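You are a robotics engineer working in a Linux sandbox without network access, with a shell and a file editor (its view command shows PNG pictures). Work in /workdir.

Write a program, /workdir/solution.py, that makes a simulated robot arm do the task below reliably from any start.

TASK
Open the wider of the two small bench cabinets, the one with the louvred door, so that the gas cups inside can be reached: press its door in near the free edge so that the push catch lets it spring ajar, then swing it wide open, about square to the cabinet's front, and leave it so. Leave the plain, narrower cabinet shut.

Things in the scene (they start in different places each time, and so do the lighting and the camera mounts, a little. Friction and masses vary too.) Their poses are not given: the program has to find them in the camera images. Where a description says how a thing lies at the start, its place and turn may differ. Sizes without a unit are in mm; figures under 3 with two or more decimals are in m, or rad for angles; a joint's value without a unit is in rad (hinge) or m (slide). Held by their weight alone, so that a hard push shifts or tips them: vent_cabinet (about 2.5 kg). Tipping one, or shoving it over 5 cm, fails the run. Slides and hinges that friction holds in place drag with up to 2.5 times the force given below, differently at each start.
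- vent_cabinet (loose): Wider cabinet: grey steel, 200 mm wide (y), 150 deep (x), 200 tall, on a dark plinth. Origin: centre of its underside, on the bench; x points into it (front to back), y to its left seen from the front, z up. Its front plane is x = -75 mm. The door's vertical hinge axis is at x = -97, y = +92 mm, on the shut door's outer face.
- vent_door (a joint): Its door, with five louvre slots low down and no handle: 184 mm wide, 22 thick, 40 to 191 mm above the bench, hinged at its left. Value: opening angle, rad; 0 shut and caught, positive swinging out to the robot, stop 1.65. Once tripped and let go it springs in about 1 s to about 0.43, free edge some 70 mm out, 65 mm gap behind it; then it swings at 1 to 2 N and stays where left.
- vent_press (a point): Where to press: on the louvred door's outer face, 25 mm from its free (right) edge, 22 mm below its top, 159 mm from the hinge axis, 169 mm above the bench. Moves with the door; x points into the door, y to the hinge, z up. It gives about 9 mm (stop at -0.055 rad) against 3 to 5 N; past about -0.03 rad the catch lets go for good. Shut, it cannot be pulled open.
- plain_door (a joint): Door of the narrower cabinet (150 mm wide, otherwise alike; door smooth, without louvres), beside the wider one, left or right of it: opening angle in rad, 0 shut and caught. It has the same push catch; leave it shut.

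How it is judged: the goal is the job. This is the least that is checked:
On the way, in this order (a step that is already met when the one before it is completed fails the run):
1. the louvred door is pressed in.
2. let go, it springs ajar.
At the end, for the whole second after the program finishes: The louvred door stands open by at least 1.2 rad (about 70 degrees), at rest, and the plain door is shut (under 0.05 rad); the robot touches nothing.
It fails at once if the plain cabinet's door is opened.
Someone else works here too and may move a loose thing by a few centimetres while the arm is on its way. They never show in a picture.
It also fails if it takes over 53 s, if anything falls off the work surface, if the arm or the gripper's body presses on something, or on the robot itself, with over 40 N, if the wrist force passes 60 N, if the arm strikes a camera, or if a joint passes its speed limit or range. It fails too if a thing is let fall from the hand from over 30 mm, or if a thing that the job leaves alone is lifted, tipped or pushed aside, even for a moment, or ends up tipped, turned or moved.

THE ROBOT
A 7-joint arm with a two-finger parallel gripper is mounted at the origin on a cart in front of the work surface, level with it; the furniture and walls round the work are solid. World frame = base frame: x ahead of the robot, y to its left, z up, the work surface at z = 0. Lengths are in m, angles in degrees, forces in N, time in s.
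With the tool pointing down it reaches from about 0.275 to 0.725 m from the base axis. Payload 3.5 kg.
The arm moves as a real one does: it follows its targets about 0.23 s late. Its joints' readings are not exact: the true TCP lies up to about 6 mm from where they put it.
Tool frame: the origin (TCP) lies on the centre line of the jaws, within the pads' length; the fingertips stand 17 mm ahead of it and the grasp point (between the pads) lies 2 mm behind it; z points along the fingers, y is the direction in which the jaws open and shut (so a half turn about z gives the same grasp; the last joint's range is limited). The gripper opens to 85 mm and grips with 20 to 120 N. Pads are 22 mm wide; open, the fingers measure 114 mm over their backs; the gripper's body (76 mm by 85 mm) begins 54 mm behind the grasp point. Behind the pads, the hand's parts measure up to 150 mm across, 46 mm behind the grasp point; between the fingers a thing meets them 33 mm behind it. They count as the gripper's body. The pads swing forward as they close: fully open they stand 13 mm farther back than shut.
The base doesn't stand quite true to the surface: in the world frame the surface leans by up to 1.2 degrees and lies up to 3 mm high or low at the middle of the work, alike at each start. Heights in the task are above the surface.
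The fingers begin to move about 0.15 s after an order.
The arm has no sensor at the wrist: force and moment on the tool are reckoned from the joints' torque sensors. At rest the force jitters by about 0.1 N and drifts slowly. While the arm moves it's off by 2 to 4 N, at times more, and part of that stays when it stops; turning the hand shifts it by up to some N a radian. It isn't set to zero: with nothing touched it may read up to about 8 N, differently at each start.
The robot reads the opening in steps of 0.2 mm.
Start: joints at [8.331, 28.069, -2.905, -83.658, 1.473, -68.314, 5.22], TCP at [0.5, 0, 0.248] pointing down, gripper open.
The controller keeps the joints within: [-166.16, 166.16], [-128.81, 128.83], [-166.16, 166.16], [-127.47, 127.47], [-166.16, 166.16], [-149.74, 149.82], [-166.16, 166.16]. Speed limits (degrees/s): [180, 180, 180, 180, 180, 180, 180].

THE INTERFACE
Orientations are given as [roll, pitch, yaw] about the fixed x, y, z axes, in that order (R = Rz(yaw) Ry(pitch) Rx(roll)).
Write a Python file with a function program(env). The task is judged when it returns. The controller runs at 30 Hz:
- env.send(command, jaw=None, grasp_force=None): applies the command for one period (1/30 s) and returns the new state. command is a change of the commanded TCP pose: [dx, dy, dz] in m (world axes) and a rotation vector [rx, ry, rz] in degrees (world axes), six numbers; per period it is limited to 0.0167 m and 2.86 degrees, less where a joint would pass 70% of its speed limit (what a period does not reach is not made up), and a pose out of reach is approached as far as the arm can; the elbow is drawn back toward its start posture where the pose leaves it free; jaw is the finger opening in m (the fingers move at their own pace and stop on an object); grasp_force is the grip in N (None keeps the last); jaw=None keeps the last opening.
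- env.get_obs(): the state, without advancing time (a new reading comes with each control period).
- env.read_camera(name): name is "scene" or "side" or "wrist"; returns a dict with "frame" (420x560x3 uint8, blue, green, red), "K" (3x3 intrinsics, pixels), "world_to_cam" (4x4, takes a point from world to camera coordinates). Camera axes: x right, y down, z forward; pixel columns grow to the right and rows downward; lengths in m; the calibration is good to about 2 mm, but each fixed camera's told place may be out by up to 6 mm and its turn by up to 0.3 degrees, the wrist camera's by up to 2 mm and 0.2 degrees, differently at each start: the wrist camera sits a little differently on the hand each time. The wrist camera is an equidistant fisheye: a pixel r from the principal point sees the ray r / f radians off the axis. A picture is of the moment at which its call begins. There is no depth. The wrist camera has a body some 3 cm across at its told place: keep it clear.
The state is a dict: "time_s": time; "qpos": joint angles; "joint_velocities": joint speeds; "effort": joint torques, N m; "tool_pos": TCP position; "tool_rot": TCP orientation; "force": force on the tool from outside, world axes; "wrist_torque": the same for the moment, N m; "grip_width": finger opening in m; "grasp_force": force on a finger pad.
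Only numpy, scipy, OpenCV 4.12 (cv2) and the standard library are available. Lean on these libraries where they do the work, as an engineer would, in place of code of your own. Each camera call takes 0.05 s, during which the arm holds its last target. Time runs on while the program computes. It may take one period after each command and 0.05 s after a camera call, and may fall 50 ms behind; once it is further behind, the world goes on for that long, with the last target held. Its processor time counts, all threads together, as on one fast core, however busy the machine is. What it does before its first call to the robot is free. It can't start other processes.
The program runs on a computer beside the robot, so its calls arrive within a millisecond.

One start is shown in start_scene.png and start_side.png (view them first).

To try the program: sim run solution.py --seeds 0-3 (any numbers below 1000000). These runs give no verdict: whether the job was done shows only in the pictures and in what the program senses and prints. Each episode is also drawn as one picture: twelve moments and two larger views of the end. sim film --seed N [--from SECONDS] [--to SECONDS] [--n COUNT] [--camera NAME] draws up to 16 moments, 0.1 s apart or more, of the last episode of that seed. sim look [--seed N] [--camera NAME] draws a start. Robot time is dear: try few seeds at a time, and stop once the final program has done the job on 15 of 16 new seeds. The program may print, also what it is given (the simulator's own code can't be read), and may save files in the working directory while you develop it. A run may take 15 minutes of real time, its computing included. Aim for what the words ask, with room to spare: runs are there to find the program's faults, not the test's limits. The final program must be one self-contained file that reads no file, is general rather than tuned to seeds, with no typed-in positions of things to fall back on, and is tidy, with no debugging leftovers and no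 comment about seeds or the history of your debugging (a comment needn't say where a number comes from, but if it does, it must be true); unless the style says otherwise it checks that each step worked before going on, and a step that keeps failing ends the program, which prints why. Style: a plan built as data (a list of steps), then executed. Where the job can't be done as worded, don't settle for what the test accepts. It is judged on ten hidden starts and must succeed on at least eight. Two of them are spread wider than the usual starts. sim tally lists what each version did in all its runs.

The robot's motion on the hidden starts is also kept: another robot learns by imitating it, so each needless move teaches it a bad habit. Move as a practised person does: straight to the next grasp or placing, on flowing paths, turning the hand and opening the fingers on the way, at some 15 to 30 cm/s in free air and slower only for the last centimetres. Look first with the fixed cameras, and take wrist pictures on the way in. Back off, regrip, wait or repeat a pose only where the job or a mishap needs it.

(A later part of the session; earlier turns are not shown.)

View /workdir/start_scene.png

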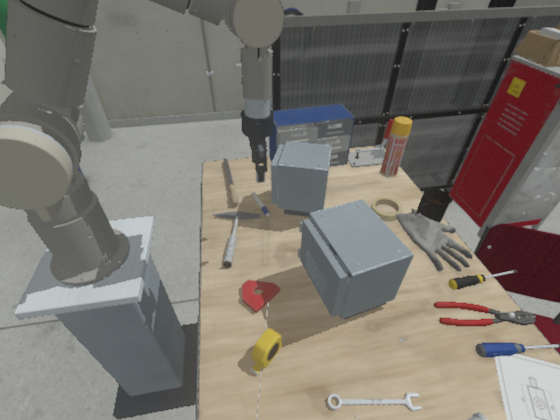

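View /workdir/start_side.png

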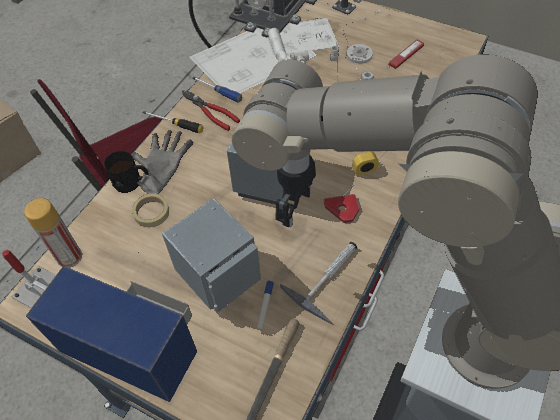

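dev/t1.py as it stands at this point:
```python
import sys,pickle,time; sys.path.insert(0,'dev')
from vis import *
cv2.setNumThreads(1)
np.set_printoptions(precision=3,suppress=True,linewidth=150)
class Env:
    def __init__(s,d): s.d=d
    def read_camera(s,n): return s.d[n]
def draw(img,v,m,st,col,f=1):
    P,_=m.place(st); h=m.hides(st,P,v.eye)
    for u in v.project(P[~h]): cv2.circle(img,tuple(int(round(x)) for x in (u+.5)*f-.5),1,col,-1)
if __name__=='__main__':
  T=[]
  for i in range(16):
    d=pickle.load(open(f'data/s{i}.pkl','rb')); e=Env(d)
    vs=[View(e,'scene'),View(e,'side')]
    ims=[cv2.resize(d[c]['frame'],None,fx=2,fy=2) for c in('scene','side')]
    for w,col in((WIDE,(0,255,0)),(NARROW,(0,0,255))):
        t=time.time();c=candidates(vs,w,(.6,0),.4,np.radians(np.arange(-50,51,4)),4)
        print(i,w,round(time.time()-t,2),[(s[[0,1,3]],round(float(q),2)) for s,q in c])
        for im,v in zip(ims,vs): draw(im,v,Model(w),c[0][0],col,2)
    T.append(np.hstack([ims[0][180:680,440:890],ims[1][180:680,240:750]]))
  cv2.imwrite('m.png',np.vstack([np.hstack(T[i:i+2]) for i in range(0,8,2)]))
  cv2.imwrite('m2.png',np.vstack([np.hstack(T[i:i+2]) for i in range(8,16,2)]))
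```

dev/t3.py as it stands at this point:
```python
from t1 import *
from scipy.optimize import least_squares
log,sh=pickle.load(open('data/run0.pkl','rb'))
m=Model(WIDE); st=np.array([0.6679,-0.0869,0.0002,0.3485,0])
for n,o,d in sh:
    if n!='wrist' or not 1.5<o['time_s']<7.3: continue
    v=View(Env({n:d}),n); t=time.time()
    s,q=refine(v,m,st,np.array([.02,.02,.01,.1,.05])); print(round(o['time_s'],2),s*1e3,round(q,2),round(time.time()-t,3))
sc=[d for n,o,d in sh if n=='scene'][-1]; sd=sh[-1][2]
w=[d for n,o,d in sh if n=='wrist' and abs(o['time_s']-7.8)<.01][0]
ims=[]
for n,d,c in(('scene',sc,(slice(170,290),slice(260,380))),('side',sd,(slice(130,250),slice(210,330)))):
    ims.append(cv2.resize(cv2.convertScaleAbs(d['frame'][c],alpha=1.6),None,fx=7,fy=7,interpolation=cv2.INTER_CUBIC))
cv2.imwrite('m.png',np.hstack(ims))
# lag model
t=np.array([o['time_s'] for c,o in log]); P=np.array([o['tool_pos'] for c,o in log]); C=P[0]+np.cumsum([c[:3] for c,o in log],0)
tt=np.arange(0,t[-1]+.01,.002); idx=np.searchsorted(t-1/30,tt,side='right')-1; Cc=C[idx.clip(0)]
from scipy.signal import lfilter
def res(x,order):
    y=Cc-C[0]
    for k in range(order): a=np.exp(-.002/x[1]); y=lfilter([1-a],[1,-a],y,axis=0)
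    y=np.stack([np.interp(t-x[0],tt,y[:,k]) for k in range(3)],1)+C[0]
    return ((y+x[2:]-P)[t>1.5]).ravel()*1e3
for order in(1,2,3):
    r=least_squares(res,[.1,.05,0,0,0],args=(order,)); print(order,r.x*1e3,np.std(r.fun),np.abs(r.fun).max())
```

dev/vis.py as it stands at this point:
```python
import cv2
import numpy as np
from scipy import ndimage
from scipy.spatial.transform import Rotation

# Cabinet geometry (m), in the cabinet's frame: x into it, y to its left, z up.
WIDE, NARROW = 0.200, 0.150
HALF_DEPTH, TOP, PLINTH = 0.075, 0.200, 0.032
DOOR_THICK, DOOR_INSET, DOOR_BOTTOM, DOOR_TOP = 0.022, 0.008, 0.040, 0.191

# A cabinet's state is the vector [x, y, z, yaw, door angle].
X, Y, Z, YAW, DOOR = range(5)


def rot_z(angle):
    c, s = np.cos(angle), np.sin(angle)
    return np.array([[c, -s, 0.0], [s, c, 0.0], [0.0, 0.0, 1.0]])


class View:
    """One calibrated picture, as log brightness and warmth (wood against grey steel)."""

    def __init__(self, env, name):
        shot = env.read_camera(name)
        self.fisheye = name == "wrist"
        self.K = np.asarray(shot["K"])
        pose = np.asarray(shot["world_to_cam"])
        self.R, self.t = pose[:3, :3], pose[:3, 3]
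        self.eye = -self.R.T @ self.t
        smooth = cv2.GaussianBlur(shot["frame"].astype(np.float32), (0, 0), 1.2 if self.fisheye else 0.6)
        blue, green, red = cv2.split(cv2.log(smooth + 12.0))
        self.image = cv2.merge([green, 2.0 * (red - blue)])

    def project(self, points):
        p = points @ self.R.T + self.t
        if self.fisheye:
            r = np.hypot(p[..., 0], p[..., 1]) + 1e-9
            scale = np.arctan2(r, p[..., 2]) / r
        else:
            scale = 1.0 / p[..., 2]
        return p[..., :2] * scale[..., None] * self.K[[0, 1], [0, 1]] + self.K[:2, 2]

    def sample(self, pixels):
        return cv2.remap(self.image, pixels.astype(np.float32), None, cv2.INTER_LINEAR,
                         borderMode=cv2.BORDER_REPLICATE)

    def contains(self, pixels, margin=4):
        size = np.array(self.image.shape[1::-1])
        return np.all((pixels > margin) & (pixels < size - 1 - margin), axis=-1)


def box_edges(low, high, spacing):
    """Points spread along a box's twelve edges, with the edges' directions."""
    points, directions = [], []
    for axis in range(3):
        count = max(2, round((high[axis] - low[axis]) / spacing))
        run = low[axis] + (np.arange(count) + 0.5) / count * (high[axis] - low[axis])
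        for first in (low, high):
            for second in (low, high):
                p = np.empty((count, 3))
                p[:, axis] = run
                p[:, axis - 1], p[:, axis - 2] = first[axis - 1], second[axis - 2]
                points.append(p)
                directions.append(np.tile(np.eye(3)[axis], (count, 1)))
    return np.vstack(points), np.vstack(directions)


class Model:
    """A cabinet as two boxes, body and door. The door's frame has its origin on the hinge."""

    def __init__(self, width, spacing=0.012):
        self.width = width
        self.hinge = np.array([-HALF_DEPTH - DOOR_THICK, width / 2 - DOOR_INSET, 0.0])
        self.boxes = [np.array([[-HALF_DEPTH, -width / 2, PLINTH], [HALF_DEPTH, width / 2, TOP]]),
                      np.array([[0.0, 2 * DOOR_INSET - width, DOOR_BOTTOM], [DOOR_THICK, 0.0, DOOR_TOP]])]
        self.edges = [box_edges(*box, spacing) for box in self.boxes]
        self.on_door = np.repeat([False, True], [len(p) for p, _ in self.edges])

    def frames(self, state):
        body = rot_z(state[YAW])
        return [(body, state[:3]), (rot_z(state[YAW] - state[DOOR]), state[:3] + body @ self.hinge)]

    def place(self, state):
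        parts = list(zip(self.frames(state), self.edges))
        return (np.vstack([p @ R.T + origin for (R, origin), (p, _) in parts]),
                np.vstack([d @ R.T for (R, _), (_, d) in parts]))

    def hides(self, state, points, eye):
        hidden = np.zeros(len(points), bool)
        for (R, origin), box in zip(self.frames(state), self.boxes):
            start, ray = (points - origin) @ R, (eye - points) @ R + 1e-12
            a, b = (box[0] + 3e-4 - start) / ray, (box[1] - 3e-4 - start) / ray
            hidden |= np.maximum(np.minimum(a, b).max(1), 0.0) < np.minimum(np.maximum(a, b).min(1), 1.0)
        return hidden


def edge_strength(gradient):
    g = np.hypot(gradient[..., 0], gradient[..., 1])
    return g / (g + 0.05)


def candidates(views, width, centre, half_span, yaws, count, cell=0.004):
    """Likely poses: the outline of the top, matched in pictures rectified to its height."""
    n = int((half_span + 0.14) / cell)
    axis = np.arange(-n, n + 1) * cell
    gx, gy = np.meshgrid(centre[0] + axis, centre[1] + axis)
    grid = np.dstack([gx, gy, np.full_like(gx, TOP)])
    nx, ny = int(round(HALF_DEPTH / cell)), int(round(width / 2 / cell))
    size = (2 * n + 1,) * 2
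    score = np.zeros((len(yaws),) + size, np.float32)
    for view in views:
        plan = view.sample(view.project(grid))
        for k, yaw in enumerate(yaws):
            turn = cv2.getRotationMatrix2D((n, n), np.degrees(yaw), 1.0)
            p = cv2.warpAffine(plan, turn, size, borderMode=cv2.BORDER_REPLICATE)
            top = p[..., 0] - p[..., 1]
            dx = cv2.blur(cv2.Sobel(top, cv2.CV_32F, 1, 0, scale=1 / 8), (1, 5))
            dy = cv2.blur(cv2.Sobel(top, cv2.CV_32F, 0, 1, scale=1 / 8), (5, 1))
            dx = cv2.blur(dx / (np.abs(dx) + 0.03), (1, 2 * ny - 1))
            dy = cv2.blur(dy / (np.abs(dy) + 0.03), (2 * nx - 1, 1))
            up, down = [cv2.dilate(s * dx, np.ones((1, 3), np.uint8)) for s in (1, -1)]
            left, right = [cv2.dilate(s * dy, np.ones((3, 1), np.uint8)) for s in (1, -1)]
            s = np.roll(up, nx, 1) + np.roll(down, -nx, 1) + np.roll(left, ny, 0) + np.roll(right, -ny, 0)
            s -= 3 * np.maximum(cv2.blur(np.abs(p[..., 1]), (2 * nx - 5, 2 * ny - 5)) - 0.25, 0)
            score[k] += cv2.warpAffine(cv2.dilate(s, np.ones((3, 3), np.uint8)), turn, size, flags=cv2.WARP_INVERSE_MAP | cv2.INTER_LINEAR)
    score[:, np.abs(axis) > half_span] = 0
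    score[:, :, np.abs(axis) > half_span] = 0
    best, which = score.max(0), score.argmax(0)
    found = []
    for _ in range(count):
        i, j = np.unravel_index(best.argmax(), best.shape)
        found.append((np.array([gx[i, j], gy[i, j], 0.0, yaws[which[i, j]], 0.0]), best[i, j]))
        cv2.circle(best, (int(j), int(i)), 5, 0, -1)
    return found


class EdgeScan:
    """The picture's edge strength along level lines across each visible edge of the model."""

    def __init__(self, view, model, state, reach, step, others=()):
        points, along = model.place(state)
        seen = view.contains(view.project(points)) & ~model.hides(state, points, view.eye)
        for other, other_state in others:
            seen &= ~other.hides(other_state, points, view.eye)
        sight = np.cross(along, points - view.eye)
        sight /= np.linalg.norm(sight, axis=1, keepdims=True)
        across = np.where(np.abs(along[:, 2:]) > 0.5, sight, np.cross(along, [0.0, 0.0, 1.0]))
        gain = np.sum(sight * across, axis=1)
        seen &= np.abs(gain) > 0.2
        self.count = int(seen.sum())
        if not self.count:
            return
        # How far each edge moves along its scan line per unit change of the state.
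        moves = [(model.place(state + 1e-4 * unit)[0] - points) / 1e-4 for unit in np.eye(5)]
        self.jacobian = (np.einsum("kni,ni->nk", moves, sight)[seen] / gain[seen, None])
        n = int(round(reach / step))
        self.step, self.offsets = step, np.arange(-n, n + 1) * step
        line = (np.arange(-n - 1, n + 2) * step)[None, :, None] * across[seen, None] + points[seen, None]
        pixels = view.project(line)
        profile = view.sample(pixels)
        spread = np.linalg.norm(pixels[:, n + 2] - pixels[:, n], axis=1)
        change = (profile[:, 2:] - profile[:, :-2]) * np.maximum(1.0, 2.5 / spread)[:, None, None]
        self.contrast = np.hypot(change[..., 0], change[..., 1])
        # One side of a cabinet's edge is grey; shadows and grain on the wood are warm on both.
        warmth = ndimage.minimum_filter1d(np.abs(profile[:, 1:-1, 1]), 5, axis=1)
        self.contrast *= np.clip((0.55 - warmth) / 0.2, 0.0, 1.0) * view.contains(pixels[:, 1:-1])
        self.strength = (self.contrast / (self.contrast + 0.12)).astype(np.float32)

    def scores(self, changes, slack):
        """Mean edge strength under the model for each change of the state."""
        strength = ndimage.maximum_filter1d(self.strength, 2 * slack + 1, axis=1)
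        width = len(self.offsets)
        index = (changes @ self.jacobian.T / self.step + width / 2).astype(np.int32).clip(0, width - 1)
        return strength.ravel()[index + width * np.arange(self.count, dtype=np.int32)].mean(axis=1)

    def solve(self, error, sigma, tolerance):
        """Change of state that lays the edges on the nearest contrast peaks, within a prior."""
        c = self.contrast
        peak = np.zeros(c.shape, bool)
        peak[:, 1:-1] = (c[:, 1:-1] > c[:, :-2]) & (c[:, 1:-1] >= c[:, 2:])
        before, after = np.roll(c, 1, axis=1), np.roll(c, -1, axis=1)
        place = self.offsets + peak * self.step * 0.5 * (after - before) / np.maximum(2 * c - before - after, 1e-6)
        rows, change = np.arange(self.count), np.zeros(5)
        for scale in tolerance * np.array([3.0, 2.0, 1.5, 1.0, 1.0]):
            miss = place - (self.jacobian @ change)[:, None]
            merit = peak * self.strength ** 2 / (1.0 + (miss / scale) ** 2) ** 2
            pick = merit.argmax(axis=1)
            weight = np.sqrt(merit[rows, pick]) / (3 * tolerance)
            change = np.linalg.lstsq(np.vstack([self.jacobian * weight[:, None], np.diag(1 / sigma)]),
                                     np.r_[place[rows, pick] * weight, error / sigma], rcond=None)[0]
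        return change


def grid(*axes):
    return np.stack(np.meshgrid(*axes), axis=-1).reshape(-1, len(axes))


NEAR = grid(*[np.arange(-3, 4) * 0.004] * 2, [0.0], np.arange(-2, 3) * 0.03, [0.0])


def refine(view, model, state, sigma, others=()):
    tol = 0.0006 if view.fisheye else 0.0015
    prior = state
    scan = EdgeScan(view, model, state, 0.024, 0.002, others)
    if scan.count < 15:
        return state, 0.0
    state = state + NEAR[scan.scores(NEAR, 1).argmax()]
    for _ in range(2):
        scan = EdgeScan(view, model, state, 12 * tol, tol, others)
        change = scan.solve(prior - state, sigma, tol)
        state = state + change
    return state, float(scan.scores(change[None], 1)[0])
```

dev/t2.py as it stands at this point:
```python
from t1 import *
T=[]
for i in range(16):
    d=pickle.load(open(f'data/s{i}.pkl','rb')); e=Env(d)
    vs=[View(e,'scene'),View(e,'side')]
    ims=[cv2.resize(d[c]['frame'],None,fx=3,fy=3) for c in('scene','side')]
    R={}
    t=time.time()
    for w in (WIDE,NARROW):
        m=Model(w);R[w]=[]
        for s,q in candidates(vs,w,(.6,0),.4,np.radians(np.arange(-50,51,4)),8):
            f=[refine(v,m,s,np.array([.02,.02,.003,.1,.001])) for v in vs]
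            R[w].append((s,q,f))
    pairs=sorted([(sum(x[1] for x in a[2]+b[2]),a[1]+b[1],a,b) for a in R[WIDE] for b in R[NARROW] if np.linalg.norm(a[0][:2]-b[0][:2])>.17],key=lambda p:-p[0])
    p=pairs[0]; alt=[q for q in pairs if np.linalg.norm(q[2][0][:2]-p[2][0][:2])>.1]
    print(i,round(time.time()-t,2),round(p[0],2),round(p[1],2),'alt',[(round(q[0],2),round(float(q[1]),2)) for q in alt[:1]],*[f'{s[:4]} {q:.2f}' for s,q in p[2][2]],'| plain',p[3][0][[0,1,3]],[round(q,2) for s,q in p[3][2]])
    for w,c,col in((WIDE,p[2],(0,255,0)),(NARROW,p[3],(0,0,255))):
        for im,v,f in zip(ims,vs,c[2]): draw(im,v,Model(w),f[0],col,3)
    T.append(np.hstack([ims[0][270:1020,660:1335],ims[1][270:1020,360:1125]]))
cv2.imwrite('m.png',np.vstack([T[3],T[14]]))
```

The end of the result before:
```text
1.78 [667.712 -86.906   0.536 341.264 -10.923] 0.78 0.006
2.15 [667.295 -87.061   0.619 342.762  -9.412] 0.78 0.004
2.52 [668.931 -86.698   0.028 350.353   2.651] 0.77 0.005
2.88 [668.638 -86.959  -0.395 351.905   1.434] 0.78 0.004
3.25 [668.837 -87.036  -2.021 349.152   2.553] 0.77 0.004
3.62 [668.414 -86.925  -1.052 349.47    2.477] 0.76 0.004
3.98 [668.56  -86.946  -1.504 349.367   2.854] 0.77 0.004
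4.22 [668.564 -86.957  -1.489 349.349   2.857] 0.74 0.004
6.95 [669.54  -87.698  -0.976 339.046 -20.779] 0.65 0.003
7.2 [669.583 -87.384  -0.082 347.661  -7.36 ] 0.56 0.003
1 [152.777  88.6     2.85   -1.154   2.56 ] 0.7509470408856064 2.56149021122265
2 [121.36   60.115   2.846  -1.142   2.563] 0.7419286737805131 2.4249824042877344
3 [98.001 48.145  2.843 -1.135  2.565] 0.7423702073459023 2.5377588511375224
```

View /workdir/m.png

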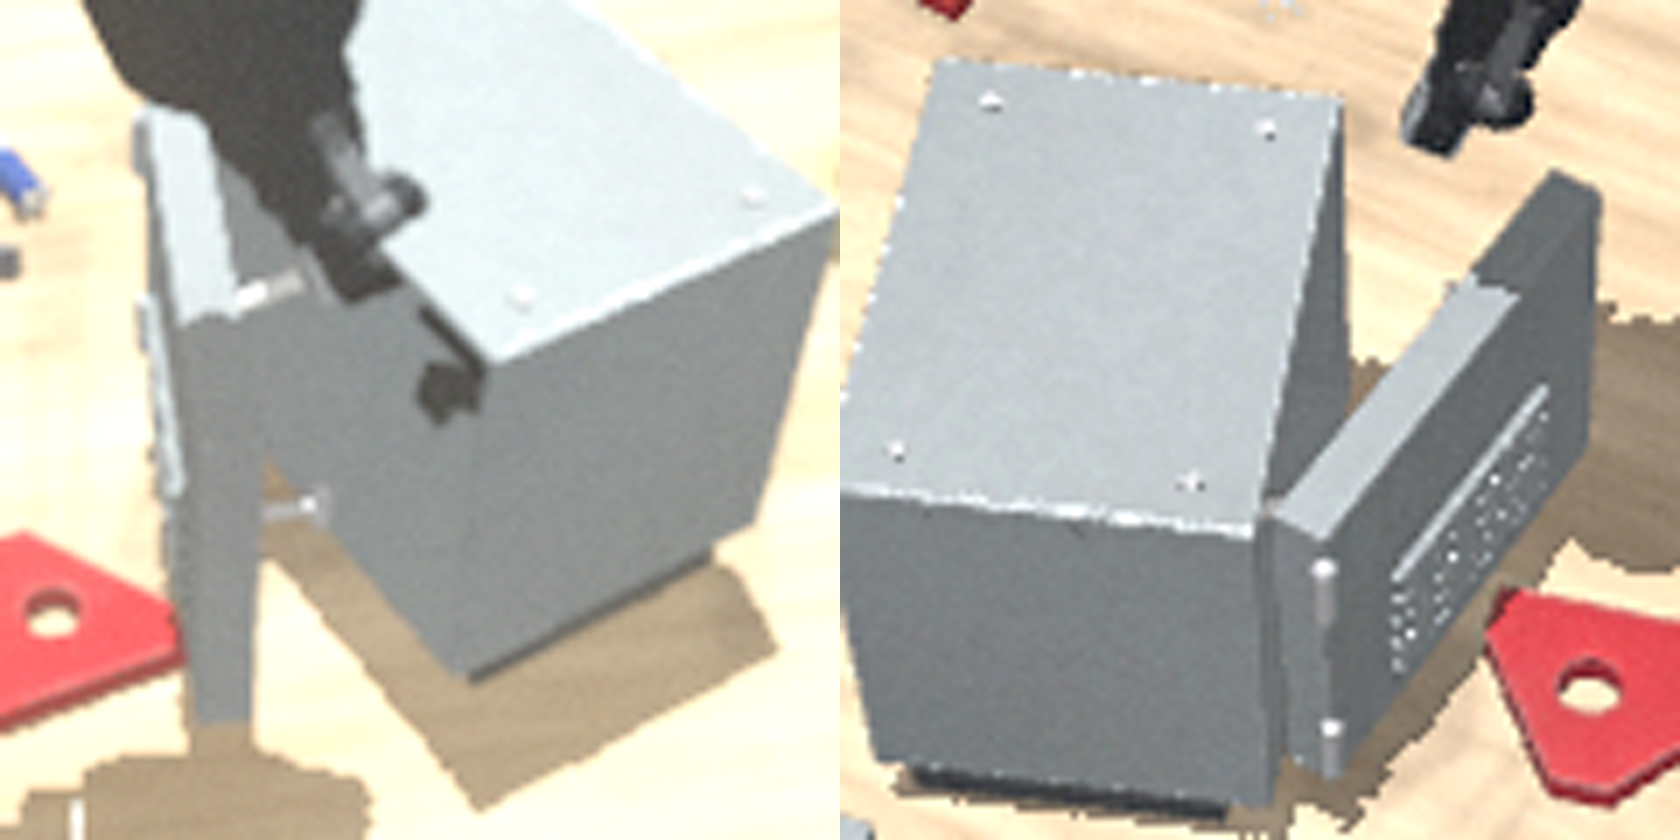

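```bash
cd /workdir; cat > dev/t4.py <<'E'
from t1 import *
log,sh=pickle.load(open('data/run0.pkl','rb'))
m=Model(WIDE); sc=[d for n,o,d in sh if n=='scene'][-1]; v=View(Env({'scene':sc}),'scene')
st=np.array([0.667,-0.0804,0.0015,0.3353,.44]); R,o=m.frames(st)[1]
for r in(.15,.16):
  for z in (.10,.115,.13,.17): print(r,z,(v.project(R@[.045,-r,z]+o)+.5-[260,170])*7)
R,o=m.frames(st)[0]
for z in (.12,.15,.17): print(z,(v.project(R@[-.075,.02,z]+o)+.5-[260,170])*7)
E
python3 dev/t4.py
cat > solution.py <<'E'
"""Open the louvred cabinet: trip its push catch, then hook the door and swing it square.

Both cabinets are found by fitting a box model to the edges in the fixed cameras' pictures.
The wrist camera corrects the fit on the way in and watches the door give under the finger.
All the work is done with the tips of the closed fingers.
"""
from collections import Counter, namedtuple

import cv2
import numpy as np
from scipy import ndimage
from scipy.interpolate import BSpline
from scipy.spatial.transform import Rotation

# Cabinets (m), in their own frame: x into the cabinet, y to its left, z up.
WIDE, NARROW = 0.200, 0.150
HALF_DEPTH, TOP, PLINTH = 0.075, 0.200, 0.032
DOOR_THICK, DOOR_INSET, DOOR_BOTTOM, DOOR_TOP = 0.022, 0.008, 0.040, 0.191
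PRESS_RADIUS, PRESS_HEIGHT = 0.159, 0.169
# A cabinet's state is the vector [x, y, z, yaw, door angle].
X, Y, Z, YAW, DOOR = range(5)

# The door: travel at the press point (m; the catch trips at 4.8 mm, the stop is at 8.7) and angles (rad).
TRIPPED, PRESSED = 0.006, 0.007
AJAR, SQUARE, OPEN_ENOUGH = 0.43, 1.55, 1.40

# The hand. Its pose is the vector [x, y, z of the fingertips, yaw, forward lean].
TIP_AHEAD = 0.017
TIP_HALF_X, TIP_HALF_Y = 0.011, 0.013
CLEAR_HEIGHT = TOP + 0.032
HOOK_HEIGHT = DOOR_TOP - 0.024
WRIST_FOLLOW = 0.6              # share of the door's turn that the hand makes
NEAREST_REACH = 0.30

PERIOD = 1 / 30
FREE_SPEED, SWING_SPEED, PRESS_SPEED, ACCELERATION = 0.25, 0.20, 0.016, 0.7
STOP_FORCE, BLOCKED_FORCE = 8.0, 14.0
GOOD_MATCH = 0.5
ATTEMPTS, TIME_LIMIT = 3, 45.0


class StepFailed(Exception):
    """A step did not do what it should have; the plan goes on from the step named in `resume`."""

    def __init__(self, why, resume):
        super().__init__(why)
        self.resume = resume


def rot_z(angle):
    c, s = np.cos(angle), np.sin(angle)
    return np.array([[c, -s, 0.0], [s, c, 0.0], [0.0, 0.0, 1.0]])


def grid(*axes):
    return np.stack(np.meshgrid(*axes), axis=-1).reshape(-1, len(axes))


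# ---------------------------------------------------------------- seeing

class View:
    """One calibrated picture, held as log brightness and warmth (wood against grey steel)."""

    def __init__(self, env, camera):
        shot = env.read_camera(camera)
        self.on_wrist = camera == "wrist"
        self.tolerance = 0.0006 if self.on_wrist else 0.0015    # m, how well an edge can be placed
        self.K = np.asarray(shot["K"])
        pose = np.asarray(shot["world_to_cam"])
        self.R, self.t = pose[:3, :3], pose[:3, 3]
        self.eye = -self.R.T @ self.t
        smooth = cv2.GaussianBlur(shot["frame"].astype(np.float32), (0, 0), 1.2 if self.on_wrist else 0.6)
        blue, green, red = cv2.split(cv2.log(smooth + 12.0))
        self.image = cv2.merge([green, 2.0 * (red - blue)])

    def project(self, points):
        p = points @ self.R.T + self.t
        if self.on_wrist:
            r = np.hypot(p[..., 0], p[..., 1]) + 1e-9
            scale = np.arctan2(r, p[..., 2]) / r
        else:
            scale = 1.0 / p[..., 2]
        return p[..., :2] * scale[..., None] * self.K.diagonal()[:2] + self.K[:2, 2]

    def sample(self, pixels):
        return cv2.remap(self.image, pixels.astype(np.float32), None, cv2.INTER_LINEAR,
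                         borderMode=cv2.BORDER_REPLICATE)

    def shows(self, pixels):
        """Which pixels lie in the picture, and outside the wedge that the hand fills in the wrist's."""
        u, v = pixels[..., 0], pixels[..., 1]
        rows, columns = self.image.shape[:2]
        inside = (u > 4) & (u < columns - 5) & (v > 4) & (v < rows - 5)
        if self.on_wrist:
            inside &= v < 245 + 0.5 * np.abs(u - self.K[0, 2])
        return inside


def box_edges(low, high, spacing=0.012):
    """Points spread along a box's twelve edges, and the edges' directions there."""
    points, directions = [], []
    for axis in range(3):
        count = max(2, round((high[axis] - low[axis]) / spacing))
        run = low[axis] + (np.arange(count) + 0.5) / count * (high[axis] - low[axis])
        for first in (low, high):
            for second in (low, high):
                p = np.empty((count, 3))
                p[:, axis], p[:, axis - 1], p[:, axis - 2] = run, first[axis - 1], second[axis - 2]
                points.append(p)
                directions.append(np.tile(np.eye(3)[axis], (count, 1)))
    return np.vstack(points), np.vstack(directions)


class Model:
    """A cabinet as two boxes, body and door. The door's frame stands on the hinge axis."""

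    def __init__(self, width):
        self.width = width
        self.hinge = np.array([-HALF_DEPTH - DOOR_THICK, width / 2 - DOOR_INSET, 0.0])
        self.boxes = [np.array([[-HALF_DEPTH, -width / 2, PLINTH], [HALF_DEPTH, width / 2, TOP]]),
                      np.array([[0.0, 2 * DOOR_INSET - width, DOOR_BOTTOM], [DOOR_THICK, 0.0, DOOR_TOP]])]
        self.edges = [box_edges(*box) for box in self.boxes]
        self.on_door = np.repeat([False, True], [len(points) for points, _ in self.edges])

    def frames(self, state):
        body = rot_z(state[YAW])
        return [(body, state[:3]), (rot_z(state[YAW] - state[DOOR]), state[:3] + body @ self.hinge)]

    def place(self, state):
        parts = list(zip(self.frames(state), self.edges))
        return (np.vstack([points @ R.T + origin for (R, origin), (points, _) in parts]),
                np.vstack([along @ R.T for (R, _), (_, along) in parts]))

    def hides(self, state, points, eye):
        """Which points the cabinet hides from the eye."""
        hidden = np.zeros(len(points), bool)
        for (R, origin), (low, high) in zip(self.frames(state), self.boxes):
            start, ray = (points - origin) @ R, (eye - points) @ R + 1e-12
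            a, b = (low + 3e-4 - start) / ray, (high - 3e-4 - start) / ray
            hidden |= np.minimum(a, b).max(axis=1).clip(min=0.0) < np.maximum(a, b).min(axis=1).clip(max=1.0)
        return hidden


VENT, PLAIN = Model(WIDE), Model(NARROW)


class EdgeScan:
    """A picture's contrast along level lines that cross the model's visible edges."""

    def __init__(self, view, model, state, reach, step, door_only=False):
        points, along = model.place(state)
        sight = np.cross(along, points - view.eye)
        sight /= np.linalg.norm(sight, axis=1, keepdims=True)
        across = np.where(np.abs(along[:, 2:]) > 0.5, sight, np.cross(along, [0.0, 0.0, 1.0]))
        gain = np.sum(sight * across, axis=1)
        seen = view.shows(view.project(points)) & ~model.hides(state, points, view.eye) & (np.abs(gain) > 0.2)
        if door_only:
            seen &= model.on_door
        self.count = int(seen.sum())
        if not self.count:
            return
        # How far each edge moves along its scan line for a unit change of the state.
        moves = [(model.place(state + 1e-4 * unit)[0] - points) / 1e-4 for unit in np.eye(5)]
        self.jacobian = np.einsum("kni,ni->nk", moves, sight)[seen] / gain[seen, None]
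        n = int(round(reach / step))
        line = np.arange(-n - 1, n + 2) * step
        self.step, self.offsets = step, line[1:-1]
        pixels = view.project(points[seen, None] + line[:, None] * across[seen, None])
        profile = view.sample(pixels)
        spread = np.linalg.norm(pixels[:, n + 2] - pixels[:, n], axis=1)
        change = (profile[:, 2:] - profile[:, :-2]) * np.maximum(1.0, 2.5 / spread)[:, None, None]
        # A cabinet's edge is grey on one side; shadows and grain on the wood are warm on both.
        warmth = ndimage.minimum_filter1d(np.abs(profile[:, 1:-1, 1]), 5, axis=1)
        self.contrast = (np.hypot(change[..., 0], change[..., 1])
                         * np.clip((0.55 - warmth) / 0.2, 0.0, 1.0) * view.shows(pixels[:, 1:-1]))
        self.strength = (self.contrast / (self.contrast + 0.12)).astype(np.float32)

    def matches(self, changes):
        """Mean edge strength under the model (0 to 1) for each change of the state."""
        if not self.count:
            return np.zeros(len(changes))
        strength = ndimage.maximum_filter1d(self.strength, 3, axis=1)
        width = len(self.offsets)
        shifts = changes.astype(np.float32) @ (self.jacobian.T / self.step).astype(np.float32)
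        index = (shifts + width / 2).astype(np.int32).clip(0, width - 1)
        return strength.ravel()[index + width * np.arange(self.count, dtype=np.int32)].mean(axis=1)

    def solve(self, to_prior, sigma):
        """The change of state that lays the edges on nearby peaks of contrast, held by a prior."""
        change = np.zeros(5)
        if not self.count:
            return change
        c = self.contrast
        before, after = np.roll(c, 1, axis=1), np.roll(c, -1, axis=1)
        peak = (c > before) & (c >= after)
        peak[:, [0, -1]] = False
        place = self.offsets + peak * self.step * (after - before) / np.maximum(2 * (2 * c - before - after), 1e-6)
        rows = np.arange(self.count)
        for scale in self.step * np.array([3.0, 2.0, 1.5, 1.0, 1.0]):
            miss = place - (self.jacobian @ change)[:, None]
            merit = peak * (self.strength / (1.0 + (miss / scale) ** 2)) ** 2
            pick = merit.argmax(axis=1)
            weight = np.sqrt(merit[rows, pick]) / (3 * self.step)
            change = np.linalg.lstsq(np.vstack([self.jacobian * weight[:, None], np.diag(1 / sigma)]),
                                     np.r_[place[rows, pick] * weight, to_prior / sigma], rcond=None)[0]
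        return change


Fit = namedtuple("Fit", "state match count")
NEARBY = grid(*[np.arange(-3, 4) * 0.004] * 2, [0.0], np.arange(-2, 3) * 0.03, [0.0])
FARTHER = grid(*[np.arange(-12, 13) * 0.005] * 2, [0.0], np.arange(-5, 6) * 0.05, [0.0])
BODY_FREE = np.array([0.02, 0.02, 0.003, 0.1, 1e-4])
DOOR_FREE = np.array([1e-5, 1e-5, 1e-5, 1e-4, 0.2])


def polish(view, model, state, sigma, door_only=False):
    prior = state
    for _ in range(2):
        scan = EdgeScan(view, model, state, 12 * view.tolerance, view.tolerance, door_only)
        change = scan.solve(prior - state, sigma)
        state = state + change
    return Fit(state, float(scan.matches(change[None])[0]), scan.count)


def fit_body(view, model, state):
    """The best fit of a cabinet within a centimetre or so of `state`."""
    scan = EdgeScan(view, model, state, 0.024, 0.002)
    return polish(view, model, state + NEARBY[scan.matches(NEARBY).argmax()], BODY_FREE)


def track_body(view, model, state):
    """As `fit_body`, unless the cabinet fits clearly better some centimetres away."""
    near = fit_body(view, model, state)
    scan = EdgeScan(view, model, state, 0.09, 0.003)
    far = fit_body(view, model, state + FARTHER[scan.matches(FARTHER).argmax()])
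    return far if far.match > max(near.match + 0.05, GOOD_MATCH) and far.count > 0.6 * near.count else near


def fit_door(views, model, state, low, high):
    """The door's angle between `low` and `high` that suits the views best, for a known body."""
    trials = []
    for middle in np.arange(low + 0.05, high + 0.05, 0.1):
        turns = np.outer(np.linspace(-0.05, 0.05, 21), np.eye(5)[DOOR])
        start = np.r_[state[:DOOR], middle]
        scans = [EdgeScan(v, model, start, 0.014, 2 * v.tolerance, door_only=True) for v in views]
        count = sum(scan.count for scan in scans)
        match = sum(scan.matches(turns) * scan.count for scan in scans) / (count + 5)
        trials.append(Fit(start + turns[match.argmax()], float(match.max()), count))
    return max(trials, key=lambda trial: trial.match)


def top_outlines(views, cell=0.004):
    """Likely states of each model, from its top's outline in pictures rectified to that height."""
    n = 140                                 # the plan view spans all that the arm can reach ahead
    ahead, left = np.meshgrid(np.arange(2 * n + 1) * cell, np.arange(-n, n + 1) * cell)
    plan_points = np.dstack([ahead, left, np.full_like(left, TOP)])
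    yaws = np.radians(np.arange(-48, 49, 4))
    nx, size = round(HALF_DEPTH / cell), ahead.shape
    scores = {model: np.zeros((len(yaws),) + size, np.float32) for model in (VENT, PLAIN)}
    for view in views:
        plan = view.sample(view.project(plan_points))
        plan = cv2.merge([plan[..., 0] - plan[..., 1], np.abs(plan[..., 1])])
        for k, yaw in enumerate(yaws):
            turn = cv2.getRotationMatrix2D((n, n), np.degrees(yaw), 1.0)
            # A top is brighter and greyer than what surrounds it.
            light, colour = cv2.split(cv2.warpAffine(plan, turn, size, borderMode=cv2.BORDER_REPLICATE))
            dx = cv2.blur(cv2.Sobel(light, cv2.CV_32F, 1, 0, scale=1 / 8), (1, 5))
            dy = cv2.blur(cv2.Sobel(light, cv2.CV_32F, 0, 1, scale=1 / 8), (5, 1))
            dx, dy = dx / (np.abs(dx) + 0.03), cv2.blur(dy / (np.abs(dy) + 0.03), (2 * nx - 1, 1))
            right, left_side = (cv2.dilate(s * dy, np.ones((3, 1), np.uint8)) for s in (1, -1))
            for model, score in scores.items():
                ny = round(model.width / 2 / cell)
                long_dx = cv2.blur(dx, (1, 2 * ny - 1))
                front, back = (cv2.dilate(s * long_dx, np.ones((1, 3), np.uint8)) for s in (1, -1))
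                outline = (np.roll(front, nx, 1) + np.roll(back, -nx, 1)
                           + np.roll(right, ny, 0) + np.roll(left_side, -ny, 0)
                           - 3 * np.maximum(cv2.blur(colour, (2 * nx - 5, 2 * ny - 5)) - 0.25, 0))
                score[k] += cv2.warpAffine(cv2.dilate(outline, None), turn, size,
                                           flags=cv2.WARP_INVERSE_MAP | cv2.INTER_LINEAR)
    found = {}
    for model, score in scores.items():
        best, found[model] = score.max(axis=0), []
        for _ in range(3):                  # separate places, with a few tries at each
            place = cv2.minMaxLoc(best)[3]
            around = cv2.circle(np.zeros(size, np.uint8), place, round(0.07 / cell), 1, -1)
            for _ in range(3):
                j, i = cv2.minMaxLoc(best, around)[3]
                found[model].append(np.array([ahead[i, j], left[i, j], 0.0, yaws[score[:, i, j].argmax()], 0.0]))
                cv2.circle(best, (j, i), round(0.02 / cell), 0, -1)
            cv2.circle(best, place, round(0.12 / cell), 0, -1)
    return found


def find_cabinets(views):
    """The best pair of separate cabinets, one of each width: for each, its fit in every view."""
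    fits = {model: [[fit_body(view, model, state) for view in views] for state in states]
            for model, states in top_outlines(views).items()}
    pairs = [(vent, plain) for vent in fits[VENT] for plain in fits[PLAIN]
             if np.linalg.norm(vent[0].state[:Z] - plain[0].state[:Z]) > 0.16]
    return max(pairs, key=lambda pair: sum(fit.match for fit in pair[0] + pair[1]))


# ---------------------------------------------------------------- moving

class Path:
    """A timed, rounded path of hand poses; each knot is a pose and the top speed near it."""

    def __init__(self, knots, first_speed=0.0, last_speed=0.0):
        control = np.array([np.r_[pose, speed] for pose, speed in knots])
        degree = min(3, len(control) - 1)
        spline = BSpline(np.r_[[0] * degree, np.linspace(0, 1, len(control) - degree + 1), [1] * degree],
                         control, degree)
        samples = spline(np.linspace(0, 1, 150))
        self.poses, speed = samples[:, :5], samples[:, 5]
        steps = np.diff(self.poses, axis=0)
        # A radian of turning counts as 0.2 m, which keeps the turning rate within the controller's.
        length = np.maximum(np.linalg.norm(steps[:, :3], axis=1), 0.2 * np.linalg.norm(steps[:, 3:], axis=1))
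        speed[[0, -1]] = first_speed, last_speed
        for i, ds in enumerate(length):
            speed[i + 1] = min(speed[i + 1], np.sqrt(speed[i] ** 2 + 2 * ACCELERATION * ds))
        for i, ds in reversed(list(enumerate(length))):
            speed[i] = min(speed[i], np.sqrt(speed[i + 1] ** 2 + 2 * ACCELERATION * ds))
        self.times = np.r_[0.0, np.cumsum(2 * length / (speed[1:] + speed[:-1] + 1e-9))]

    def at(self, time):
        return np.array([np.interp(time, self.times, column) for column in self.poses.T])


class Arm:
    """Turns fingertip poses into the controller's increments, with the fingers kept shut."""

    LAGS = np.array([0.13, 0.18, 0.24, 0.33])       # s; the arm's response, spread about its lag

    def __init__(self, env):
        self.env, self.obs = env, env.get_obs()
        _, pitch, yaw = np.radians(self.obs["tool_rot"])
        self.pose = np.r_[self.tip(), yaw, -pitch]
        self.rotation = Rotation.from_euler("xyz", self.obs["tool_rot"], degrees=True)
        self.sent_times, self.sent = [self.time], [np.array(self.obs["tool_pos"])]
        self.drift = np.zeros(3)            # where the arm is, less where the increments should put it

    @property
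    def time(self):
        return self.obs["time_s"]

    @property
    def force(self):
        return np.array(self.obs["force"])

    def tip(self):
        rotation = Rotation.from_euler("xyz", self.obs["tool_rot"], degrees=True)
        return self.obs["tool_pos"] + rotation.apply([0.0, 0.0, TIP_AHEAD])

    def command(self, pose):
        rotation = Rotation.from_euler("xyz", [np.pi, -pose[4], pose[3]])
        move = pose[:3] - rotation.apply([0.0, 0.0, TIP_AHEAD]) - self.drift - self.sent[-1]
        turn = (rotation * self.rotation.inv()).as_rotvec(degrees=True)
        move /= max(1.0, np.linalg.norm(move) / 0.016)
        turn /= max(1.0, np.linalg.norm(turn) / 2.8)
        self.obs = self.env.send(np.r_[move, turn], jaw=0.0)
        self.pose, self.rotation = pose, Rotation.from_rotvec(turn, degrees=True) * self.rotation
        self.sent_times.append(self.time - PERIOD)
        self.sent.append(self.sent[-1] + move)
        expected = [np.interp(self.time - self.LAGS, self.sent_times[-30:], axis).mean()
                    for axis in np.transpose(self.sent[-30:])]
        self.drift += 0.08 * (self.obs["tool_pos"] - expected - self.drift)

    def poses_along(self, path):
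        """The pose due in each period; time spent on pictures is made up gently."""
        start, clock = self.env.get_obs()["time_s"], 0.0
        while clock < path.times[-1]:
            clock = min(self.env.get_obs()["time_s"] - start + PERIOD, clock + 1.4 * PERIOD)
            yield path.at(clock)

    def follow(self, path, force_limit=np.inf):
        """Run the path; False if the force on the hand changed by more than the limit."""
        free = self.force
        for pose in self.poses_along(path):
            self.command(pose)
            if np.linalg.norm(self.force - free) > force_limit:
                self.command(np.r_[self.tip(), pose[3:]])
                return False
        return True

    def hold(self, seconds):
        for _ in range(round(seconds / PERIOD)):
            self.command(self.pose)


# ---------------------------------------------------------------- the job

class Job:
    """The steps of the job, and what is known of the cabinets."""

    def __init__(self, env):
        self.env, self.arm = env, Arm(env)
        self.vent = None                    # the louvred cabinet's state
        self.plain = None
        self.presses = 0

    def fixed_views(self):
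        return [View(self.env, "scene"), View(self.env, "side")]

    def hand_pose(self, inward, radius, height, angle=0.0):
        """The hand's pose for fingertips placed in the frame of the door, opened by `angle`."""
        R, hinge = VENT.frames(np.r_[self.vent[:DOOR], angle])[1]
        tip = hinge + R @ [inward, -radius, height]
        lean = np.radians(np.interp(np.hypot(*tip[:2]), [0.35, 0.58, 0.76], [0.0, 14.0, 26.0]))
        return np.r_[tip, self.vent[YAW] - WRIST_FOLLOW * angle, lean]

    def press_pose(self, depth, height=PRESS_HEIGHT):
        """The fingertips' leading edge `depth` inside the shut door's face."""
        return self.hand_pose(depth - TIP_HALF_X, PRESS_RADIUS, height)

    def hook_pose(self, angle, gap=0.0, height=HOOK_HEIGHT):
        """The fingers `gap` behind the inner face of the door, as far out on it as the arm allows."""
        skew = (1 - WRIST_FOLLOW) * angle
        inward = DOOR_THICK + TIP_HALF_X * np.cos(skew) + TIP_HALF_Y * np.sin(skew) + gap
        for radius in np.arange(PRESS_RADIUS, 0.1, -0.005):
            pose = self.hand_pose(inward, radius, height, angle)
            if np.hypot(*pose[:2]) > NEAREST_REACH:
                break
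        return pose

    def in_door_frame(self, point):
        R, hinge = VENT.frames(np.r_[self.vent[:DOOR], 0.0])[1]
        return (point - hinge) @ R

    def track(self, view):
        """Update the cabinet's place from a wrist picture; False if it does not show well enough."""
        fit = track_body(view, VENT, self.vent)
        print(f"  track {self.arm.time:.2f}", fit.state, round(fit.match, 2), fit.count)  #DBG
        if fit.count < 30 or fit.match < GOOD_MATCH:
            return False
        self.vent = fit.state
        return True

    def find(self):
        """Find both cabinets with the fixed cameras."""
        vent, plain = (max(fits, key=lambda fit: fit.match) for fits in find_cabinets(self.fixed_views()))
        print("  found", vent, plain)  #DBG
        if min(vent.match, plain.match) < GOOD_MATCH:
            raise StepFailed("the two cabinets cannot be made out", resume="find")
        self.vent, self.plain = vent.state, plain.state

    def reach(self):
        """Come down in front of the press point, steering by wrist pictures."""
        arm, goal = self.arm, self.press_pose(-0.008)
        inward, sideways, _ = self.in_door_frame(arm.pose[:3])
        in_front = inward < -0.015 and abs(sideways + PRESS_RADIUS) < 0.06
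        height = arm.pose[Z] if in_front else CLEAR_HEIGHT + 0.012
        above = self.press_pose(-0.040, height - self.vent[Z])
        midway = (arm.pose + above) / 2
        midway[Z] = height
        knots = [(arm.pose, FREE_SPEED), (midway, FREE_SPEED), (above, FREE_SPEED),
                 (self.press_pose(-0.036), 0.16), (goal, 0.05)]
        path = Path(knots, last_speed=2 * PRESS_SPEED)
        correction, last_look, seen = np.zeros(5), arm.time, False
        for pose in arm.poses_along(path):
            wanted = self.press_pose(-0.008) - goal
            correction += 0.2 * (wanted - correction)
            arm.command(pose + correction)
            if arm.time - last_look > 0.27:
                last_look, seen = arm.time, self.track(View(self.env, "wrist"))
                if np.linalg.norm((self.press_pose(-0.008) - goal - wanted)[:Z]) > 0.016:
                    raise StepFailed("the cabinet has been moved", resume="reach")
        if not seen:
            raise StepFailed("the wrist camera does not see the door where it should be", resume="withdraw")

    def press(self):
        """Push the door in past its catch, watching how far it has given."""
        arm = self.arm
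        self.presses += 1
        inward = rot_z(self.vent[YAW])[:, 0]
        depth = self.in_door_frame(arm.pose[:3])[0] + TIP_HALF_X
        goal = PRESSED + 0.002 + 0.002 * self.presses       # serves until the door is seen to give
        free, settled = [], 0
        while settled < 3:
            for _ in range(3):
                depth = min(depth + (2.5 if depth < -0.002 else 1.5) * PRESS_SPEED * PERIOD, goal)
                arm.command(arm.pose + 0.5 * (self.press_pose(depth) - arm.pose))
                reached = self.in_door_frame(arm.tip())[0] + TIP_HALF_X
                if reached < -0.002 or not free:
                    free.append(-arm.force @ inward)
                if -arm.force @ inward - np.median(free[-6:]) > STOP_FORCE:
                    print("  force stop")  #DBG
                    return
            view = View(self.env, "wrist")
            if reached < -0.004:
                before = self.press_pose(0.0)
                if not self.track(view) or np.linalg.norm((self.press_pose(0.0) - before)[:Z]) > 0.006:
                    raise StepFailed("the cabinet has been moved", resume="reach")
                continue
            door = polish(view, VENT, fit_door([view], VENT, self.vent, -0.075, 0.0).state, DOOR_FREE, True)
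            given = -door.state[DOOR] * PRESS_RADIUS
            print(f"  press {arm.time:.2f} cmd {depth*1e3:.1f} at {reached*1e3:.1f} given {given*1e3:.1f} m {door.match:.2f} n {door.count} f {-arm.force @ inward - np.median(free[-6:]):.1f}")  #DBG
            if door.match > 0.35 and given > 0.0015 and abs(reached - given) < 0.007:
                if given > TRIPPED:
                    return
                goal = reached + PRESSED - given
            settled += depth >= goal

    def let_go(self):
        """Lift the fingers over the door as it springs out, ending above the gap that it leaves."""
        arm = self.arm
        knots = [arm.pose, self.press_pose(-0.022, PRESS_HEIGHT + 0.006), self.press_pose(-0.026, CLEAR_HEIGHT - 0.010),
                 self.hook_pose(AJAR, 0.016, CLEAR_HEIGHT - 0.010)]
        arm.follow(Path([(pose, FREE_SPEED) for pose in knots]))
        deadline = arm.time + 1.5
        while arm.time < deadline:
            arm.hold(0.1)
            view = View(self.env, "wrist")
            door = fit_door([view], VENT, self.vent, -0.05, 0.75)
            print(f"  ajar {arm.time:.2f}", door)  #DBG
            if door.match > 0.35 and door.state[DOOR] > AJAR - 0.1:
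                self.vent[DOOR] = max(door.state[DOOR], AJAR)
                return
        raise StepFailed("the door has not sprung ajar", resume="reach")

    def swing(self):
        """Dip the fingers behind the door, draw it round until square, and lift them out."""
        arm, start = self.arm, self.vent[DOOR]
        knots = [(arm.pose, FREE_SPEED), (self.hook_pose(start, 0.016, DOOR_TOP + 0.010), FREE_SPEED),
                 (self.hook_pose(start, 0.016), 0.12)]
        for angle in np.linspace(start, SQUARE, 9):
            knots.append((self.hook_pose(angle), min(SWING_SPEED, 0.08 + 0.5 * (angle - start))))
        if not arm.follow(Path(knots), BLOCKED_FORCE):
            print("  blocked")  #DBG

    def lift_out(self):
        arm = self.arm
        away = arm.pose.copy()
        away[:3] += 0.015 * rot_z(self.vent[YAW] - SQUARE)[:, 0]
        up = away.copy()
        up[Z] = CLEAR_HEIGHT + 0.02
        arm.follow(Path([(pose, FREE_SPEED) for pose in (arm.pose, away, up)]))
        arm.hold(0.2)

    def confirm(self):
        views = self.fixed_views()
        for v in views:
            f = fit_body(v, VENT, np.r_[self.vent[:DOOR], SQUARE])
            print("  end", f, fit_door([v], VENT, f.state, 0.0, 1.7))  #DBG

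    def withdraw(self):
        raise NotImplementedError


PLAN = ["find", "reach", "press", "let_go", "swing", "lift_out", "confirm"]


def program(env):
    job, failures, index = Job(env), Counter(), 0
    while index < len(PLAN):
        step = PLAN[index]
        try:
            print(f"{env.get_obs()['time_s']:.2f} {step}")  #DBG
            getattr(job, step)()
            index += 1
        except StepFailed as failure:
            failures[step] += 1
            print(f"{step}: {failure}")
            if failures[step] >= ATTEMPTS or job.arm.time > TIME_LIMIT or failure.resume not in PLAN:
                print(f"Giving up at step '{step}'.")
                return
            index = PLAN.index(failure.resume)
E
cat > dev/t5.py <<'E'
import sys,pickle,time; sys.path.insert(0,'.')
from solution import *
cv2.setNumThreads(1)
np.set_printoptions(precision=3,suppress=True,linewidth=150)
class Env:
    def __init__(s,d): s.d=d
    def read_camera(s,n): return s.d[n]
def V(n,d): return View(Env({n:d}),n)
if __name__=='__main__':
  for i in range(16):
    d=pickle.load(open(f'data/s{i}.pkl','rb')); t=time.time()
    a,b=find_cabinets([V(n,d[n]) for n in('scene','side')])
    print(i,round(time.time()-t,2),*[f'{f.state[:4]} {f.match:.2f}' for f in a],'|',b[0].state[:4])
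  log,sh=pickle.load(open('data/run0.pkl','rb'))
  st=np.array([0.6685,-0.0869,-0.001,0.3493,0])
  for n,o,d in sh:
    if n!='wrist': continue
    v=V(n,d); t=time.time()
    if o['time_s']<5:
        f=track_body(v,VENT,st+[.03,-.025,0,.1,0]); print(o['time_s'],f,time.time()-t)
    else:
        f=fit_door([v],VENT,st,-.075,.75); print(o['time_s'],f,polish(v,VENT,f.state,DOOR_FREE,True),time.time()-t)
E
OMP_NUM_THREADS=1 python3 dev/t5.py
```

```text
0.15 0.1 [296.73  537.733]
0.15 0.115 [298.379 510.325]
0.15 0.13 [300.073 482.172]
0.15 0.17 [304.824 403.21 ]
0.16 0.1 [299.944 559.137]
0.16 0.115 [301.652 531.757]
0.16 0.13 [303.407 503.625]
0.16 0.17 [308.333 424.683]
0.12 [285.09  316.677]
0.15 [287.912 259.272]
0.17 [289.873 219.356]
0 0.57 [ 0.667 -0.08   0.001  0.341] 0.69 [ 0.659 -0.074 -0.     0.361] 0.64 | [0.709 0.213 0.    0.076]
1 0.55 [ 0.669  0.058 -0.001 -0.441] 0.74 [ 0.665  0.059 -0.001 -0.463] 0.81 | [ 0.779 -0.207 -0.     0.178]
2 0.56 [ 0.693 -0.112 -0.001 -0.087] 0.77 [ 0.702 -0.105  0.    -0.085] 0.67 | [ 0.727  0.168 -0.    -0.21 ]
3 0.55 [ 0.681  0.141 -0.     0.24 ] 0.66 [ 0.686  0.146 -0.     0.247] 0.75 | [ 0.55  -0.164 -0.001 -0.201]
4 0.58 [ 0.676 -0.243 -0.    -0.246] 0.73 [ 0.679 -0.244 -0.    -0.237] 0.48 | [ 0.687  0.149 -0.     0.242]
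5 0.46 [ 0.662  0.124 -0.    -0.327] 0.60 [ 0.662  0.131 -0.    -0.367] 0.82 | [ 0.623 -0.096 -0.001 -0.158]
6 0.37 [ 0.606 -0.209 -0.    -0.034] 0.73 [ 0.606 -0.208 -0.    -0.018] 0.56 | [0.674 0.161 0.    0.228]
7 0.36 [ 0.62   0.091 -0.     0.368] 0.65 [ 0.62   0.098 -0.     0.402] 0.76 | [ 0.702 -0.188 -0.     0.13 ]
8 0.38 [ 0.656 -0.147 -0.     0.167] 0.74 [ 0.648 -0.156  0.     0.125] 0.56 | [ 0.702  0.164 -0.    -0.214]
9 0.38 [ 0.691 -0.158  0.001  0.022] 0.79 [ 0.689 -0.148 -0.     0.023] 0.58 | [ 0.661  0.216 -0.    -0.095]
10 0.39 [ 0.676 -0.262  0.    -0.147] 0.72 [ 0.671 -0.248 -0.    -0.136] 0.38 | [ 0.653  0.164 -0.    -0.091]
11 0.37 [ 0.608 -0.279 -0.002 -0.04 ] 0.79 [ 0.622 -0.278 -0.    -0.02 ] 0.49 | [ 0.661  0.203 -0.    -0.138]
12 0.38 [ 0.637  0.044 -0.001 -0.022] 0.66 [ 0.636  0.055 -0.     0.   ] 0.82 | [ 0.657 -0.176 -0.001  0.109]
13 0.51 [ 0.637  0.001 -0.    -0.177] 0.63 [ 0.635  0.002 -0.001 -0.169] 0.69 | [ 0.721 -0.216  0.     0.133]
14 0.4 [ 0.612  0.06  -0.     0.325] 0.63 [ 0.616  0.058 -0.     0.345] 0.69 | [ 0.632 -0.272  0.    -0.305]
15 0.45 [ 0.638 -0.074 -0.    -0.288] 0.77 [ 0.634 -0.066 -0.    -0.269] 0.75 | [ 0.687  0.148  0.    -0.237]
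1.05 Fit(state=array([ 0.67 , -0.087, -0.001,  0.338,  0.   ]), match=0.7001948356628418, count=78) 0.010932445526123047
1.4167 Fit(state=array([ 0.668, -0.082, -0.   ,  0.345,  0.   ]), match=0.5989264249801636, count=54) 0.01714158058166504
1.7833 Fit(state=array([ 0.669, -0.086,  0.   ,  0.345,  0.   ]), match=0.776627779006958, count=70) 0.013007879257202148
2.15 Fit(state=array([ 0.668, -0.086, -0.   ,  0.353,  0.   ]), match=0.7681645750999451, count=71) 0.01198577880859375
2.5167 Fit(state=array([ 0.669, -0.087, -0.   ,  0.348,  0.   ]), match=0.7717705965042114, count=113) 0.012488603591918945
2.8833 Fit(state=array([ 0.669, -0.087, -0.001,  0.352,  0.   ]), match=0.7768381834030151, count=113) 0.012580633163452148
3.25 Fit(state=array([ 0.669, -0.087, -0.001,  0.335,  0.   ]), match=0.7798975110054016, count=96) 0.01258993148803711
3.6167 Fit(state=array([ 0.682, -0.124, -0.001,  0.363, -0.   ]), match=0.416698694229126, count=106) 0.013640642166137695
3.9833 Fit(state=array([ 0.682, -0.123, -0.001,  0.362, -0.   ]), match=0.4239959716796875, count=106) 0.012394905090332031
4.2167 Fit(state=array([ 0.682, -0.124, -0.001,  0.364, -0.   ]), match=0.42187270522117615, count=105) 0.012472391128540039
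6.95 Fit(state=array([ 0.668, -0.087, -0.001,  0.349, -0.055]), match=0.6015300154685974, count=11) Fit(state=array([ 0.669, -0.087, -0.001,  0.349, -0.047]), match=0.8525936603546143, count=11) 0.009588241577148438
7.2 Fit(state=array([ 0.668, -0.087, -0.001,  0.349, -0.065]), match=0.5759646892547607, count=10) Fit(state=array([ 0.669, -0.087, -0.001,  0.349, -0.056]), match=0.8514868021011353, count=11) 0.008919954299926758
7.5 Fit(state=array([ 0.668, -0.087, -0.001,  0.349,  0.045]), match=0.70374995470047, count=24) Fit(state=array([ 0.669, -0.087, -0.001,  0.349,  0.049]), match=0.8036366701126099, count=27) 0.014420032501220703
7.8 Fit(state=array([ 0.668, -0.087, -0.001,  0.349,  0.22 ]), match=0.7005775570869446, count=31) Fit(state=array([ 0.669, -0.087, -0.001,  0.349,  0.214]), match=0.789953887462616, count=31) 0.014778852462768555
8.1 Fit(state=array([ 0.668, -0.087, -0.001,  0.349,  0.35 ]), match=0.6150507926940918, count=44) Fit(state=array([ 0.669, -0.087, -0.001,  0.349,  0.352]), match=0.6431454420089722, count=46) 0.010354280471801758
8.4 Fit(state=array([ 0.668, -0.087, -0.001,  0.349,  0.405]), match=0.7301304936408997, count=41) Fit(state=array([ 0.668, -0.087, -0.001,  0.349,  0.407]), match=0.8040172457695007, count=40) 0.009123563766479492
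8.7 Fit(state=array([ 0.668, -0.087, -0.001,  0.349,  0.425]), match=0.7269580960273743, count=38) Fit(state=array([ 0.668, -0.087, -0.001,  0.349,  0.407]), match=0.8046331405639648, count=40) 0.009113550186157227
9.0 Fit(state=array([ 0.668, -0.087, -0.001,  0.349,  0.425]), match=0.727337658405304, count=38) Fit(state=array([ 0.668, -0.087, -0.001,  0.349,  0.408]), match=0.8070181012153625, count=40) 0.010218620300292969
9.3 Fit(state=array([ 0.668, -0.087, -0.001,  0.349,  0.425]), match=0.7295402884483337, count=38) Fit(state=array([ 0.668, -0.087, -0.001,  0.349,  0.407]), match=0.8102357983589172, count=40) 0.00865316390991211
9.6 Fit(state=array([ 0.668, -0.087, -0.001,  0.349,  0.425]), match=0.7301874160766602, count=38) Fit(state=array([ 0.668, -0.087, -0.001,  0.349,  0.407]), match=0.8093045949935913, count=40) 0.008629322052001953
9.9 Fit(state=array([ 0.668, -0.087, -0.001,  0.349,  0.425]), match=0.729993462562561, count=38) Fit(state=array([ 0.668, -0.087, -0.001,  0.349,  0.407]), match=0.8076378107070923, count=40) 0.008530378341674805
```

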